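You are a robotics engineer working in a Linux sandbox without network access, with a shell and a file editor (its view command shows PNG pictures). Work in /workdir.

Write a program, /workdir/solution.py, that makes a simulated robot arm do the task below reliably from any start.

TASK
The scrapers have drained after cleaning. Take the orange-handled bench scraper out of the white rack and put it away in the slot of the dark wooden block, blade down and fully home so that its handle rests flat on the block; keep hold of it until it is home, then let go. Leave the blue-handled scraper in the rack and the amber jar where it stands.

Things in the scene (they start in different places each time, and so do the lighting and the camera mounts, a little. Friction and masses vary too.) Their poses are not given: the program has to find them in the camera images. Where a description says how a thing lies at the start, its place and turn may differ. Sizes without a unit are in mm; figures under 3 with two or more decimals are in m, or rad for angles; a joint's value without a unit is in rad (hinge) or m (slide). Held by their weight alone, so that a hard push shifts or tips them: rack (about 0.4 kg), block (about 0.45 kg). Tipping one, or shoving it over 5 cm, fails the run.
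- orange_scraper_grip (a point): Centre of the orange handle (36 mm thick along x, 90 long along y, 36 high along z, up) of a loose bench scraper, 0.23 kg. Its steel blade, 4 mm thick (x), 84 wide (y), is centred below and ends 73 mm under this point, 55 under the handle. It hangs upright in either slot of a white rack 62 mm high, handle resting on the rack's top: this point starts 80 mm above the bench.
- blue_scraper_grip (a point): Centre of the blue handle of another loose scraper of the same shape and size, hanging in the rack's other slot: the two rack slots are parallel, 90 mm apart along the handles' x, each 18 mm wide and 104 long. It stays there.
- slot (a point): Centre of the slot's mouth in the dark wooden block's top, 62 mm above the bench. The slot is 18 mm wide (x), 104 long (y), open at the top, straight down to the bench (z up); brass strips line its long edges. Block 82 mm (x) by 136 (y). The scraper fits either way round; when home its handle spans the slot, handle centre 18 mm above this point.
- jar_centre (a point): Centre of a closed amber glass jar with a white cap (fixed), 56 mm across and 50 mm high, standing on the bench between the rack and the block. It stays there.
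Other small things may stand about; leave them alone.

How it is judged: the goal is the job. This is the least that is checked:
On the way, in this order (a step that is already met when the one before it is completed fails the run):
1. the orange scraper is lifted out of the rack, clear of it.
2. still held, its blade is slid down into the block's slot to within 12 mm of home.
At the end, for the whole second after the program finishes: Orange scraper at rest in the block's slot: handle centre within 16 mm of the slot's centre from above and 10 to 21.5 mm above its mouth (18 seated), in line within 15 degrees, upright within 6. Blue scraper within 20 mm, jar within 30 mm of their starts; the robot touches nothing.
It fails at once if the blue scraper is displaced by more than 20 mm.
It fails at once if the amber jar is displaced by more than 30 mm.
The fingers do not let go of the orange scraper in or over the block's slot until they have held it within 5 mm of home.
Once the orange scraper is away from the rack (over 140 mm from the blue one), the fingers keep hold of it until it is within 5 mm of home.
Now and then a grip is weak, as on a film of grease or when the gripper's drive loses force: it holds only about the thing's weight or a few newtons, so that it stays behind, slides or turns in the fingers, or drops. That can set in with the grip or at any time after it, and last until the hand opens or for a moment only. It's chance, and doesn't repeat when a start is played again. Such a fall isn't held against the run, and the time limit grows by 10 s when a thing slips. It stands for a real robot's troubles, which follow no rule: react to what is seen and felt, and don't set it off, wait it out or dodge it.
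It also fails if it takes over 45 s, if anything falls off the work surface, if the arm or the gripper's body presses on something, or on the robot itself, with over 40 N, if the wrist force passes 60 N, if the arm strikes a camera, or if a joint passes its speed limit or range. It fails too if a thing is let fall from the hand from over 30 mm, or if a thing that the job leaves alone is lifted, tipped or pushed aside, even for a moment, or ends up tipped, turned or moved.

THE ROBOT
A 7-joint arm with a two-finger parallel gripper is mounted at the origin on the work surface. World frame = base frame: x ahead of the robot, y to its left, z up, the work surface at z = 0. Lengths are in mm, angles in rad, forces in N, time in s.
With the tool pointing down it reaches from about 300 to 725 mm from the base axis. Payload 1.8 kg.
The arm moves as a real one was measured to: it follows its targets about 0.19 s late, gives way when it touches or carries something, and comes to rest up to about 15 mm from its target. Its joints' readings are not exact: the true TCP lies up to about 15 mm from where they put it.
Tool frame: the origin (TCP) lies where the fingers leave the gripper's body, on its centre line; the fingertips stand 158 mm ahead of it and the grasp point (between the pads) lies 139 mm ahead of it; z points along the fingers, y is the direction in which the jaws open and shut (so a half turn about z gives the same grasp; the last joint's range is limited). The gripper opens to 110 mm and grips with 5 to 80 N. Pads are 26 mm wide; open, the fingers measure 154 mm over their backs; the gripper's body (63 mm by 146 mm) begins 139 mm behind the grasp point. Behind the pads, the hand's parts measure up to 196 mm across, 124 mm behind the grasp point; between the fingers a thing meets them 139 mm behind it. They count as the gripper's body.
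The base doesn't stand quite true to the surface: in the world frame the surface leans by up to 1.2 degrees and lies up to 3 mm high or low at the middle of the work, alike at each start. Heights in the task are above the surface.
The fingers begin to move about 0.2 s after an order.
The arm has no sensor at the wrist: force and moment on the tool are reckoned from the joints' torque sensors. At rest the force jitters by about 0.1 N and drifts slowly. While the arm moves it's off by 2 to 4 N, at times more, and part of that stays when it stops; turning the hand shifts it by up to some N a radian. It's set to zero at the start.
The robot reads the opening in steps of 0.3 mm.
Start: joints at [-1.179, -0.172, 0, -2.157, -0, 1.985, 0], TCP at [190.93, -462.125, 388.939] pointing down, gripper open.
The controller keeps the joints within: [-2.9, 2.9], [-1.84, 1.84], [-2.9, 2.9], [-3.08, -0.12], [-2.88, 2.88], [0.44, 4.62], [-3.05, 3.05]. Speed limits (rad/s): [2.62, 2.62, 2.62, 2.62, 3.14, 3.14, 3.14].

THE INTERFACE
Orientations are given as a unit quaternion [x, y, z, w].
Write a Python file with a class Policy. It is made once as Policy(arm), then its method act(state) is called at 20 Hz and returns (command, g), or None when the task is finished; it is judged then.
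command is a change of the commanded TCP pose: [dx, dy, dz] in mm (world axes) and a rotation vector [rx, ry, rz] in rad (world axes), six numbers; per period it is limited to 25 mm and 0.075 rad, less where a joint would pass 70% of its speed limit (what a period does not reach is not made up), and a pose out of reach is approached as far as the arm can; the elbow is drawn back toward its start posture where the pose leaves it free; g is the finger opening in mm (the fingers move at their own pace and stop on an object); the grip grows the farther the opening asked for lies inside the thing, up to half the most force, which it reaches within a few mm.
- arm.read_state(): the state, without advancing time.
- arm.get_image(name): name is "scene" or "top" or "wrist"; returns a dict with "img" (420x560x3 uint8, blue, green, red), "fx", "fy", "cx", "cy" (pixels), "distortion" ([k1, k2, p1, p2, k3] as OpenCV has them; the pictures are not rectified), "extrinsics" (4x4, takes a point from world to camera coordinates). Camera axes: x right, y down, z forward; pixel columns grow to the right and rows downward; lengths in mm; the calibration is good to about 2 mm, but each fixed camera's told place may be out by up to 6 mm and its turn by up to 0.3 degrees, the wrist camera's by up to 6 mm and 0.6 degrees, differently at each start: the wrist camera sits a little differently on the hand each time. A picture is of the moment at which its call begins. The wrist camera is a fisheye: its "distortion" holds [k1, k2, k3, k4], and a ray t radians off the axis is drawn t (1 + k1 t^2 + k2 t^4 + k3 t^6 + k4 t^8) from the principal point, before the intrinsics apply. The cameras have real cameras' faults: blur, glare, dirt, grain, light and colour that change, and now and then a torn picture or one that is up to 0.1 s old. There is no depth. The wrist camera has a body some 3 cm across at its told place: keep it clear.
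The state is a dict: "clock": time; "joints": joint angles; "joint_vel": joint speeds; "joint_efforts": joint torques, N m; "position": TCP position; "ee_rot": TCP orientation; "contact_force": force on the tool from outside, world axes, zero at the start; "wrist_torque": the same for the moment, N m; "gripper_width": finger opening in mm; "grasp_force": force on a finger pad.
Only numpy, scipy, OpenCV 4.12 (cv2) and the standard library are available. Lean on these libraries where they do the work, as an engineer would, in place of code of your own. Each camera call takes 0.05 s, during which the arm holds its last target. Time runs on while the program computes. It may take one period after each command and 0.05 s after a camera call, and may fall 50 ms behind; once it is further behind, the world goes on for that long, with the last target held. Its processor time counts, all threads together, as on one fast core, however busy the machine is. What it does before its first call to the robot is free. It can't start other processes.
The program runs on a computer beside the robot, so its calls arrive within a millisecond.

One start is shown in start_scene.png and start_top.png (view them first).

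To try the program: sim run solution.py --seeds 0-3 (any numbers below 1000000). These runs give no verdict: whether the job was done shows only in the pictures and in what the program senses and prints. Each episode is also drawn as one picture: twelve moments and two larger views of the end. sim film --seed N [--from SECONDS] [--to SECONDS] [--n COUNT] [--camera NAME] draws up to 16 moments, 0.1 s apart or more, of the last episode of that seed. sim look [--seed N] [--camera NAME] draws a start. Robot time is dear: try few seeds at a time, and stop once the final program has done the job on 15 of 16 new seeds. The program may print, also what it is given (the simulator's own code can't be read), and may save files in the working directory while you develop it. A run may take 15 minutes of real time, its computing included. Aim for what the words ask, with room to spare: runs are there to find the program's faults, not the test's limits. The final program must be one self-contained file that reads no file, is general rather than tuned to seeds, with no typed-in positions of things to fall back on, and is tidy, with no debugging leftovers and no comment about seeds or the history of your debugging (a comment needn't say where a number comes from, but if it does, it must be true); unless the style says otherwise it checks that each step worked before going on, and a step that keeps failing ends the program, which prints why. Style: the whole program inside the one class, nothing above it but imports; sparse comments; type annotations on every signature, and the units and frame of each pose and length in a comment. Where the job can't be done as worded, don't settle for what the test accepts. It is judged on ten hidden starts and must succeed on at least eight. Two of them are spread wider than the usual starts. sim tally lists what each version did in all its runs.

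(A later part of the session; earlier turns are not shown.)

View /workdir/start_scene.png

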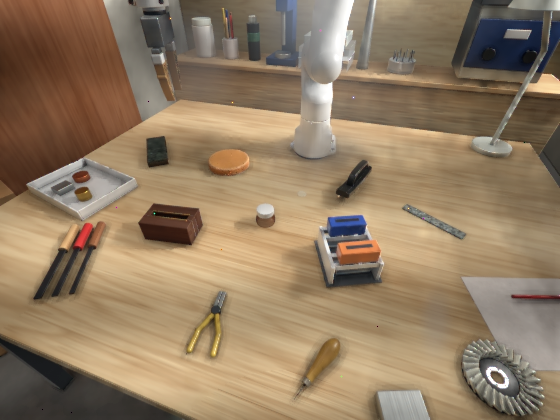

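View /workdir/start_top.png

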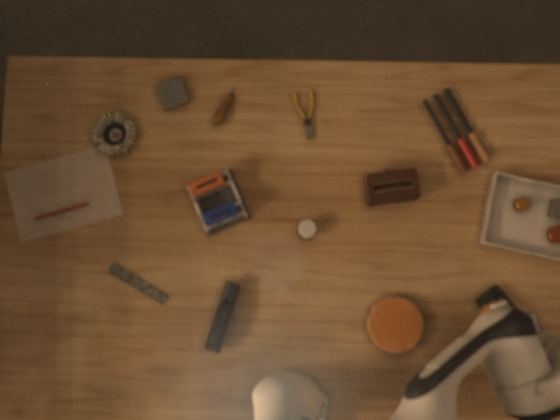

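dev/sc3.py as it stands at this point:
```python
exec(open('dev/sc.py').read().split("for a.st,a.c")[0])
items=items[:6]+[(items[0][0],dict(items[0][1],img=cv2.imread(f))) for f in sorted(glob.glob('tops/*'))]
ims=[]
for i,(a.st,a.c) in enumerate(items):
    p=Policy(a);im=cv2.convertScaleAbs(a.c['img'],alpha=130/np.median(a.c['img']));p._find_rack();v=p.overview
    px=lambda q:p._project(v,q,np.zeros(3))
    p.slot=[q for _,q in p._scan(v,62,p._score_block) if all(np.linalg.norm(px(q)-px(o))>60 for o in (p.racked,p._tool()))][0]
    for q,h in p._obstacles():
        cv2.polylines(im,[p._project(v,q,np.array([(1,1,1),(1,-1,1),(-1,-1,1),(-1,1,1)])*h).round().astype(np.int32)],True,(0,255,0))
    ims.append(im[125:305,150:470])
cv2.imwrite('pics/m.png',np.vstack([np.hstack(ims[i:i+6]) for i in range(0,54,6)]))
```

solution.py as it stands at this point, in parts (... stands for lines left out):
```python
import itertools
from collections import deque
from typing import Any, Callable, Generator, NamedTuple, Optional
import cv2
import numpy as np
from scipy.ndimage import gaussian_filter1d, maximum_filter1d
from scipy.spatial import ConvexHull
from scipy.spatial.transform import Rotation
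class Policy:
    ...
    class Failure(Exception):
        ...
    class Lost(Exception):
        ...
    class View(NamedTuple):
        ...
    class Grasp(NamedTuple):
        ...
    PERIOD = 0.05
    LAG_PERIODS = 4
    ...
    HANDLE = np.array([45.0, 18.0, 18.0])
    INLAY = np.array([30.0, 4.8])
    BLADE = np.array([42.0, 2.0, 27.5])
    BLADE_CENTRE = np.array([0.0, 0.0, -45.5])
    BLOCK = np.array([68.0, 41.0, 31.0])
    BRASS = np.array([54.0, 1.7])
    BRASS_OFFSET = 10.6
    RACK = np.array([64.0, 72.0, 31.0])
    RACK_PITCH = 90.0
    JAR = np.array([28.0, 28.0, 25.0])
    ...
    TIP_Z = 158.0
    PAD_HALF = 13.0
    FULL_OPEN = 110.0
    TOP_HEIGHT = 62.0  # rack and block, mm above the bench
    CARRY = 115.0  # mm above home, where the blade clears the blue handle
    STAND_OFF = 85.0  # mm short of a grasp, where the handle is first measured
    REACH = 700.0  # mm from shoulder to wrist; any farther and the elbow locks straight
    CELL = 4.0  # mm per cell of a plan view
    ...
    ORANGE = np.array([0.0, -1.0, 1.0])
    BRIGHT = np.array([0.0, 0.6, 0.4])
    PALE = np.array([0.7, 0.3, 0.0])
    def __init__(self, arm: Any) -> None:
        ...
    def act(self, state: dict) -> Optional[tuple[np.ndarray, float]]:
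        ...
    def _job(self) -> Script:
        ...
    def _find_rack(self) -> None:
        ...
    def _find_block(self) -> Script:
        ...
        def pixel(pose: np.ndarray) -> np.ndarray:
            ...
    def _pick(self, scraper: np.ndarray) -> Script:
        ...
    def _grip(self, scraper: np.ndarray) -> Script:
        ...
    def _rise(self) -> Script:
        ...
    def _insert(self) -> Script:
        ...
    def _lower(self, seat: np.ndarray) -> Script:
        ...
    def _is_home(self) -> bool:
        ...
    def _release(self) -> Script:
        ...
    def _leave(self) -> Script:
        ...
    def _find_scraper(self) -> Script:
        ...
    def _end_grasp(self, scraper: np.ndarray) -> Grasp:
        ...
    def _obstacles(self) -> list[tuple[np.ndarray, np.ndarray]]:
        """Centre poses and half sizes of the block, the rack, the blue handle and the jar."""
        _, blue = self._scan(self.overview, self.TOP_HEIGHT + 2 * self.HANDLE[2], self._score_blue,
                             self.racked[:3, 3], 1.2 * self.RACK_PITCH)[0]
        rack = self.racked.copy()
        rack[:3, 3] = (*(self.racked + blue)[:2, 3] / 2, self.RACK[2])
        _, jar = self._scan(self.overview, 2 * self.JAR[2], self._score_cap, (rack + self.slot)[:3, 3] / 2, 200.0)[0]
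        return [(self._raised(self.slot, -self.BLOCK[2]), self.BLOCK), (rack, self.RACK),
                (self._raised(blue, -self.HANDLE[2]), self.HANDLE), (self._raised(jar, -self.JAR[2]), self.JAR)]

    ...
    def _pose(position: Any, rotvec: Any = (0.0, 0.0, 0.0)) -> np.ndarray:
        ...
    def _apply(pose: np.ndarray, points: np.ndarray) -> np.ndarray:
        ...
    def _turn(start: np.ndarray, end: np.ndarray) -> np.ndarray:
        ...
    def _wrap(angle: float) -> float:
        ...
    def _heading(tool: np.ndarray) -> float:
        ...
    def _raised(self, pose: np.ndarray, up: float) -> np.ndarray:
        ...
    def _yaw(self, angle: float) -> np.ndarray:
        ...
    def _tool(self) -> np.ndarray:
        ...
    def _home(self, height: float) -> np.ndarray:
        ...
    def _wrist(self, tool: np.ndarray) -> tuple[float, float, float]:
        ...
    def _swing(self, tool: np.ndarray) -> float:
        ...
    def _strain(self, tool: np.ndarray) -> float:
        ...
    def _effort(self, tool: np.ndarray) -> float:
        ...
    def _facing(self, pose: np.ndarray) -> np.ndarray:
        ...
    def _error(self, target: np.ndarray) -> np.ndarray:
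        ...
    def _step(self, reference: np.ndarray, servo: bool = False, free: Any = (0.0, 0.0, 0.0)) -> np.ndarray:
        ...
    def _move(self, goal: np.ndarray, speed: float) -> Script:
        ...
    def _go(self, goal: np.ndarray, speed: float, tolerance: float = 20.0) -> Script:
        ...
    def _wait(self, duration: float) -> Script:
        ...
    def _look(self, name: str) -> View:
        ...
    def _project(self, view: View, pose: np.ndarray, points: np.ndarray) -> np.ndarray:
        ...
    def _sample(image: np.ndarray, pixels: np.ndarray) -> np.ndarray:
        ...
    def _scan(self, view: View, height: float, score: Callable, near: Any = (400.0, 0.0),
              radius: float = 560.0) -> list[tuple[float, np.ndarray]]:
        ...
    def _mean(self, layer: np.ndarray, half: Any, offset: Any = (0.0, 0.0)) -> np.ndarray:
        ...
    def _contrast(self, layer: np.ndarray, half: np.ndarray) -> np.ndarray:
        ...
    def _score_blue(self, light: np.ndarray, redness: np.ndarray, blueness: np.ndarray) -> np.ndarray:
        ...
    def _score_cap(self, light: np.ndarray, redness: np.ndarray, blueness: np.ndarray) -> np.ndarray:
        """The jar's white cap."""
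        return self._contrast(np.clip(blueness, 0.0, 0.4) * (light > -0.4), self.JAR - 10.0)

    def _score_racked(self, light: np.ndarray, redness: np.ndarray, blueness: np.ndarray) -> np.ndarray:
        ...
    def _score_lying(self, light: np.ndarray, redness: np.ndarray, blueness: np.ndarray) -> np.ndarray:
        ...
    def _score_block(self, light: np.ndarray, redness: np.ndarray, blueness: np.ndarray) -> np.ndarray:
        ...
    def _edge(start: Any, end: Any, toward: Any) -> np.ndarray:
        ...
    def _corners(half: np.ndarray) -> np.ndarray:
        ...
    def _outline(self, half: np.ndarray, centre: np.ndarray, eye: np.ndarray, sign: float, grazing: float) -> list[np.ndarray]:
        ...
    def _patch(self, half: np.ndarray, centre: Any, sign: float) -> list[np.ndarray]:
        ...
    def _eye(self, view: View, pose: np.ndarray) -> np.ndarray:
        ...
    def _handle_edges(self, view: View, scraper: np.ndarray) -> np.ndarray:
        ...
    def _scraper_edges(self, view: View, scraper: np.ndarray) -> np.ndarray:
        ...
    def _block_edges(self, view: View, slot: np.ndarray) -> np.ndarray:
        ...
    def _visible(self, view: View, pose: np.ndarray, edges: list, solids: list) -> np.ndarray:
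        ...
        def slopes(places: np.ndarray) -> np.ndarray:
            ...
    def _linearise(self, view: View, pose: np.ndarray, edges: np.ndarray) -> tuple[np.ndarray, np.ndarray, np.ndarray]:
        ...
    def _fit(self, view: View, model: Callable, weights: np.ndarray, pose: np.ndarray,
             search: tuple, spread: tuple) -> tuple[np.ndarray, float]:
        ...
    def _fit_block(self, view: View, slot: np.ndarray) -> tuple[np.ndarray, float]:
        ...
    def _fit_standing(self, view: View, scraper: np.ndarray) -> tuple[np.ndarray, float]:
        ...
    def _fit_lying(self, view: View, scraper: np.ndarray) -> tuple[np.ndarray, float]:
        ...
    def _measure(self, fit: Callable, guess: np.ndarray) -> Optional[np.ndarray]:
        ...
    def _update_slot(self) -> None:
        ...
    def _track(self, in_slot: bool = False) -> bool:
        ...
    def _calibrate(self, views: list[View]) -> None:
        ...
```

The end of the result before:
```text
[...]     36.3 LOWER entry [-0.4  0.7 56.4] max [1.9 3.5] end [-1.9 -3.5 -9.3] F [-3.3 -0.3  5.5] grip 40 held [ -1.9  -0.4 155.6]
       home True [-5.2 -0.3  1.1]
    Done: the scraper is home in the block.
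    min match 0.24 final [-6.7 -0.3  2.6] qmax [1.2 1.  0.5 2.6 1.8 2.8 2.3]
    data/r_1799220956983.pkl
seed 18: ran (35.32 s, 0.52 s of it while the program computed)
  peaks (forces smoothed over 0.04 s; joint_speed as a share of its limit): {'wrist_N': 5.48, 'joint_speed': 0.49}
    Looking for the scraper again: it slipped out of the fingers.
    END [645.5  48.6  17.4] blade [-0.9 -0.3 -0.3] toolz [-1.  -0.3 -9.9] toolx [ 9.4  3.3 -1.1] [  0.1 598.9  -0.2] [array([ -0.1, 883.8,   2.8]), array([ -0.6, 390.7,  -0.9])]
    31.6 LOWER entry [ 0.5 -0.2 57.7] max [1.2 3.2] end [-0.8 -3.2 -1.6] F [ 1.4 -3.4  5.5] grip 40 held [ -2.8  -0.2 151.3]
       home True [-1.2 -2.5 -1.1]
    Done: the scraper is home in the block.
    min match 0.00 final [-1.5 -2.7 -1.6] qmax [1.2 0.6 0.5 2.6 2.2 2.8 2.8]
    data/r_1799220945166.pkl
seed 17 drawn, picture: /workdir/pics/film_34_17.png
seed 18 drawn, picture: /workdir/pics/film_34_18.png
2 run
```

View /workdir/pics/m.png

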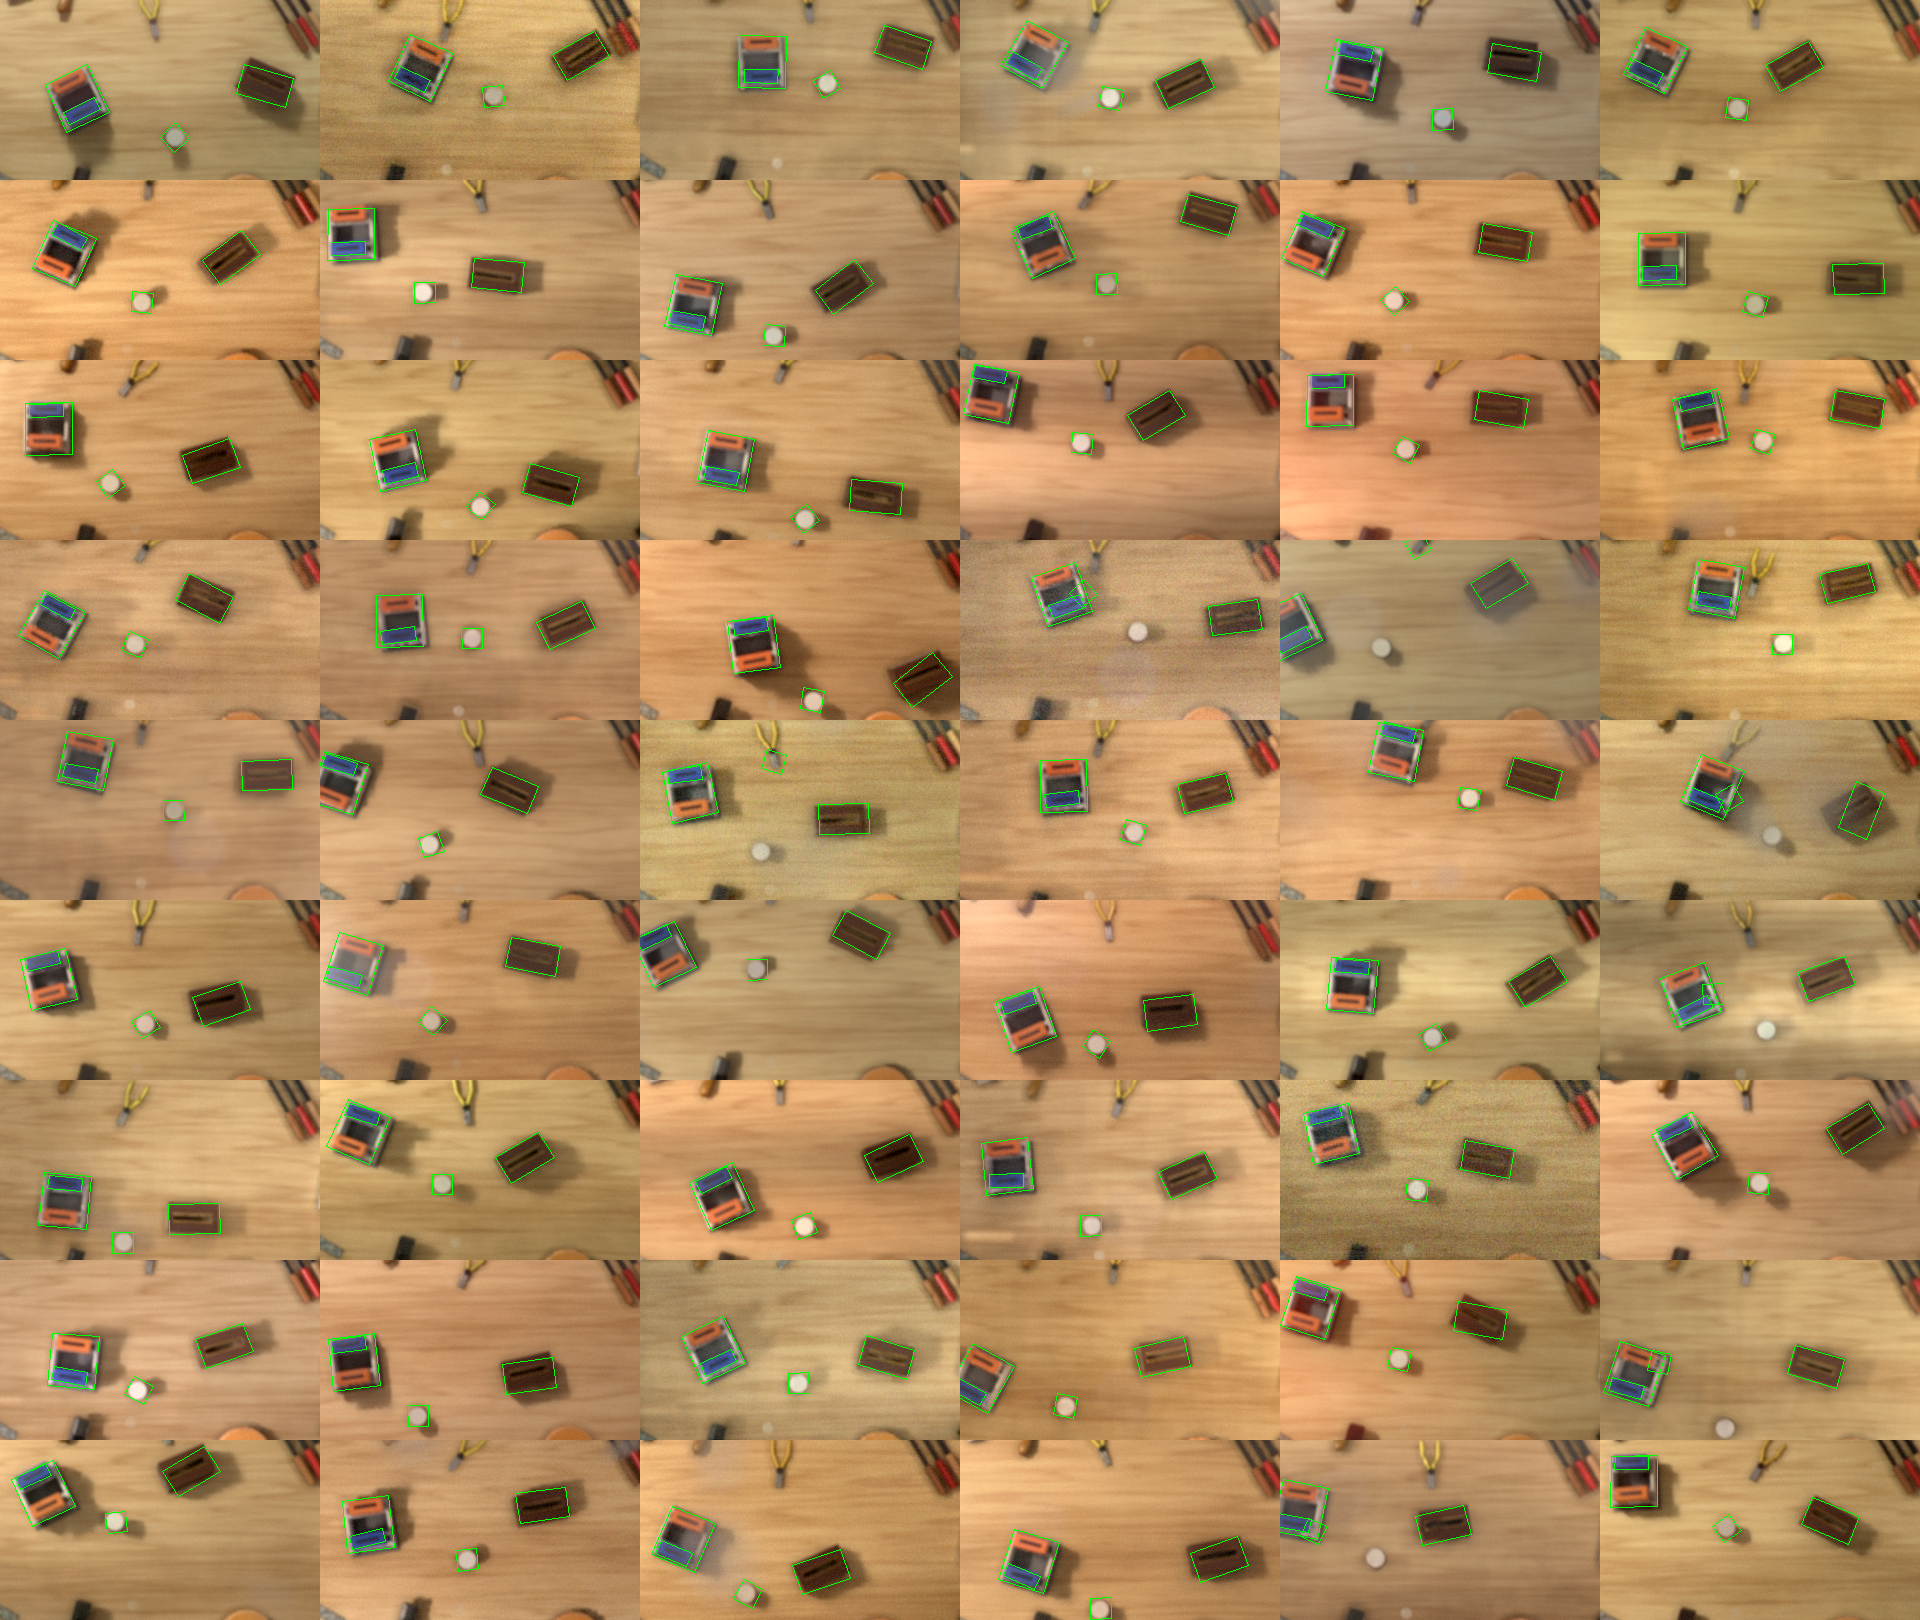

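```bash
cd /workdir; python3 - <<'E'
s=open('solution.py').read()
def rep(a,b):
    global s
    assert s.count(a)==1,(s.count(a),a)
    s=s.replace(a,b)
rep('''        _, jar = self._scan(self.overview, 2 * self.JAR[2], self._score_cap, (rack + self.slot)[:3, 3] / 2, 200.0)[0]
''','''        caps = self._scan(self.overview, 2 * self.JAR[2], self._score_cap, (rack + self.slot)[:3, 3] / 2, 220.0)
        jars = [self._raised(cap, -self.JAR[2]) for _, cap in caps if np.linalg.norm((cap - rack)[:2, 3]) > 100.0]
''')
rep("(self._raised(jar, -self.JAR[2]), self.JAR)]","*((jar, self.JAR) for jar in jars[:1])]")
rep("return self._contrast(np.clip(blueness, 0.0, 0.4) * (light > -0.4), self.JAR - 10.0)","return self._contrast(np.clip(blueness + 0.5 * np.minimum(light, 0.0), 0.0, 0.4), self.JAR - 10.0)")
open('solution.py','w').write(s)
E
python3 dev/sc3.py; cp pics/m.png pics/m2.png
cat > dev/fin.py <<'E'
exec(open('dev/rp.py').read().split("for f in")[0])
from scipy.spatial.transform import Rotation as R
ims=[]
for f in sys.argv[1:]:
    L,F,V=pickle.load(open(f,'rb'));p=Policy(a)
    t,nm,vi,px,m,p0,p1,held,se,sp=F[-1]
    _,a.st,a.c,fw=V[vi];v=p._look('wrist')._replace(from_world=fw);p.held=np.linalg.inv(v.tool)@p1
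    B=[x for x in F if x[1].startswith('_block')]
    r,m=p._fit_block(v,B[-1][6]);r,m=p._fit_block(v,r)
    print(f,'handle in block, same picture',(np.linalg.inv(r)@p1)[:3,3]-[0,0,18],round(m,2),'| slot ests',[(np.linalg.inv(r)@b[6])[:3,3] for b in (B[2],B[-3],B[-1])])
    # sideways error while lifting
    i0=next(i for i,l in enumerate(L) if l[3] is not None);tip=lambda st:st['position']+R.from_quat(st['ee_rot']).apply([0,0,200])
    d=np.array([L[i0][1][:3,:3].T@(tip(l[0])-tip(L[i0][0])) for l in L[i0:i0+60]]);d=d[d[:,2]>-58]
    print('    lift drift',d[abs(d[:,1]).argmax()],'max x %.1f'%abs(d[:,0]).max())
    ims.append(cv2.resize(cv2.convertScaleAbs(a.c['img'][130:310,200:340],alpha=130/np.median(a.c['img'][:300])),None,fx=3,fy=3,interpolation=cv2.INTER_CUBIC))
while len(ims)%4: ims.append(ims[0]*0)
cv2.imwrite('pics/m.png',np.vstack([np.hstack(ims[i:i+4]) for i in range(0,len(ims),4)]))
E
python3 dev/fin.py data/r_17992207* data/r_17992208* old/r_179922015*
```

View /workdir/pics/m.png

View /workdir/pics/m2.png

```text
data/r_1799220724124.pkl handle in block, same picture [4.6 2.1 4.1] 1.0 | slot ests [array([0.2, 0. , 2.3]), array([1.8, 0.6, 2.2]), array([-1.5, -1.3, -0.3])]
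    lift drift [  0.1  -5.6 -18.8] max x 0.9
data/r_1799220801448.pkl handle in block, same picture [1.2 2.4 0.5] 1.0 | slot ests [array([-0.4,  1. , -0.8]), array([0.8, 0.4, 1.3]), array([-0.9, -0.6, -0.4])]
    lift drift [ -0.1   2.1 -18.1] max x 4.2
data/r_1799220876473.pkl handle in block, same picture [ 3.8 -0.2  0.5] 0.93 | slot ests [array([ 0.6, -0.3,  1.3]), array([ 1.5, -0.3,  4.2]), array([-1.7,  0.3, -0.8])]
    lift drift [ -2.6  -4.4 -14.8] max x 2.6
old/r_1799220156399.pkl handle in block, same picture [2.6 3.1 1.7] 1.0 | slot ests [array([-0.1,  0.5,  1.7]), array([1.6, 0.9, 2.5]), array([-1.4, -1.2, -0.2])]
    lift drift [ -2.8  -4.9 -14.3] max x 2.8
old/r_1799220157395.pkl handle in block, same picture [2.2 0.6 2.2] 1.0 | slot ests [array([0.3, 0.2, 2.4]), array([ 1.7, -1. ,  4.7]), array([-1.6,  0.3, -0.1])]
    lift drift [ -4.6  -2.8 -13.9] max x 4.6
old/r_1799220157903.pkl handle in block, same picture [3.9 1.8 0.1] 1.0 | slot ests [array([ 1.2, -0.5,  2. ]), array([ 1.9, -0.4,  2.5]), array([-1.8,  0.1, -0.4])]
    lift drift [ -2.8  -3.6 -13.1] max x 2.8
old/r_1799220158124.pkl handle in block, same picture [1.7 1.7 0.7] 1.0 | slot ests [array([0.1, 0.3, 2.2]), array([ 1.4, -0. ,  3.2]), array([-1.3, -0.7,  0.1])]
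    lift drift [ -2.6  -4.  -10.7] max x 3.0
```

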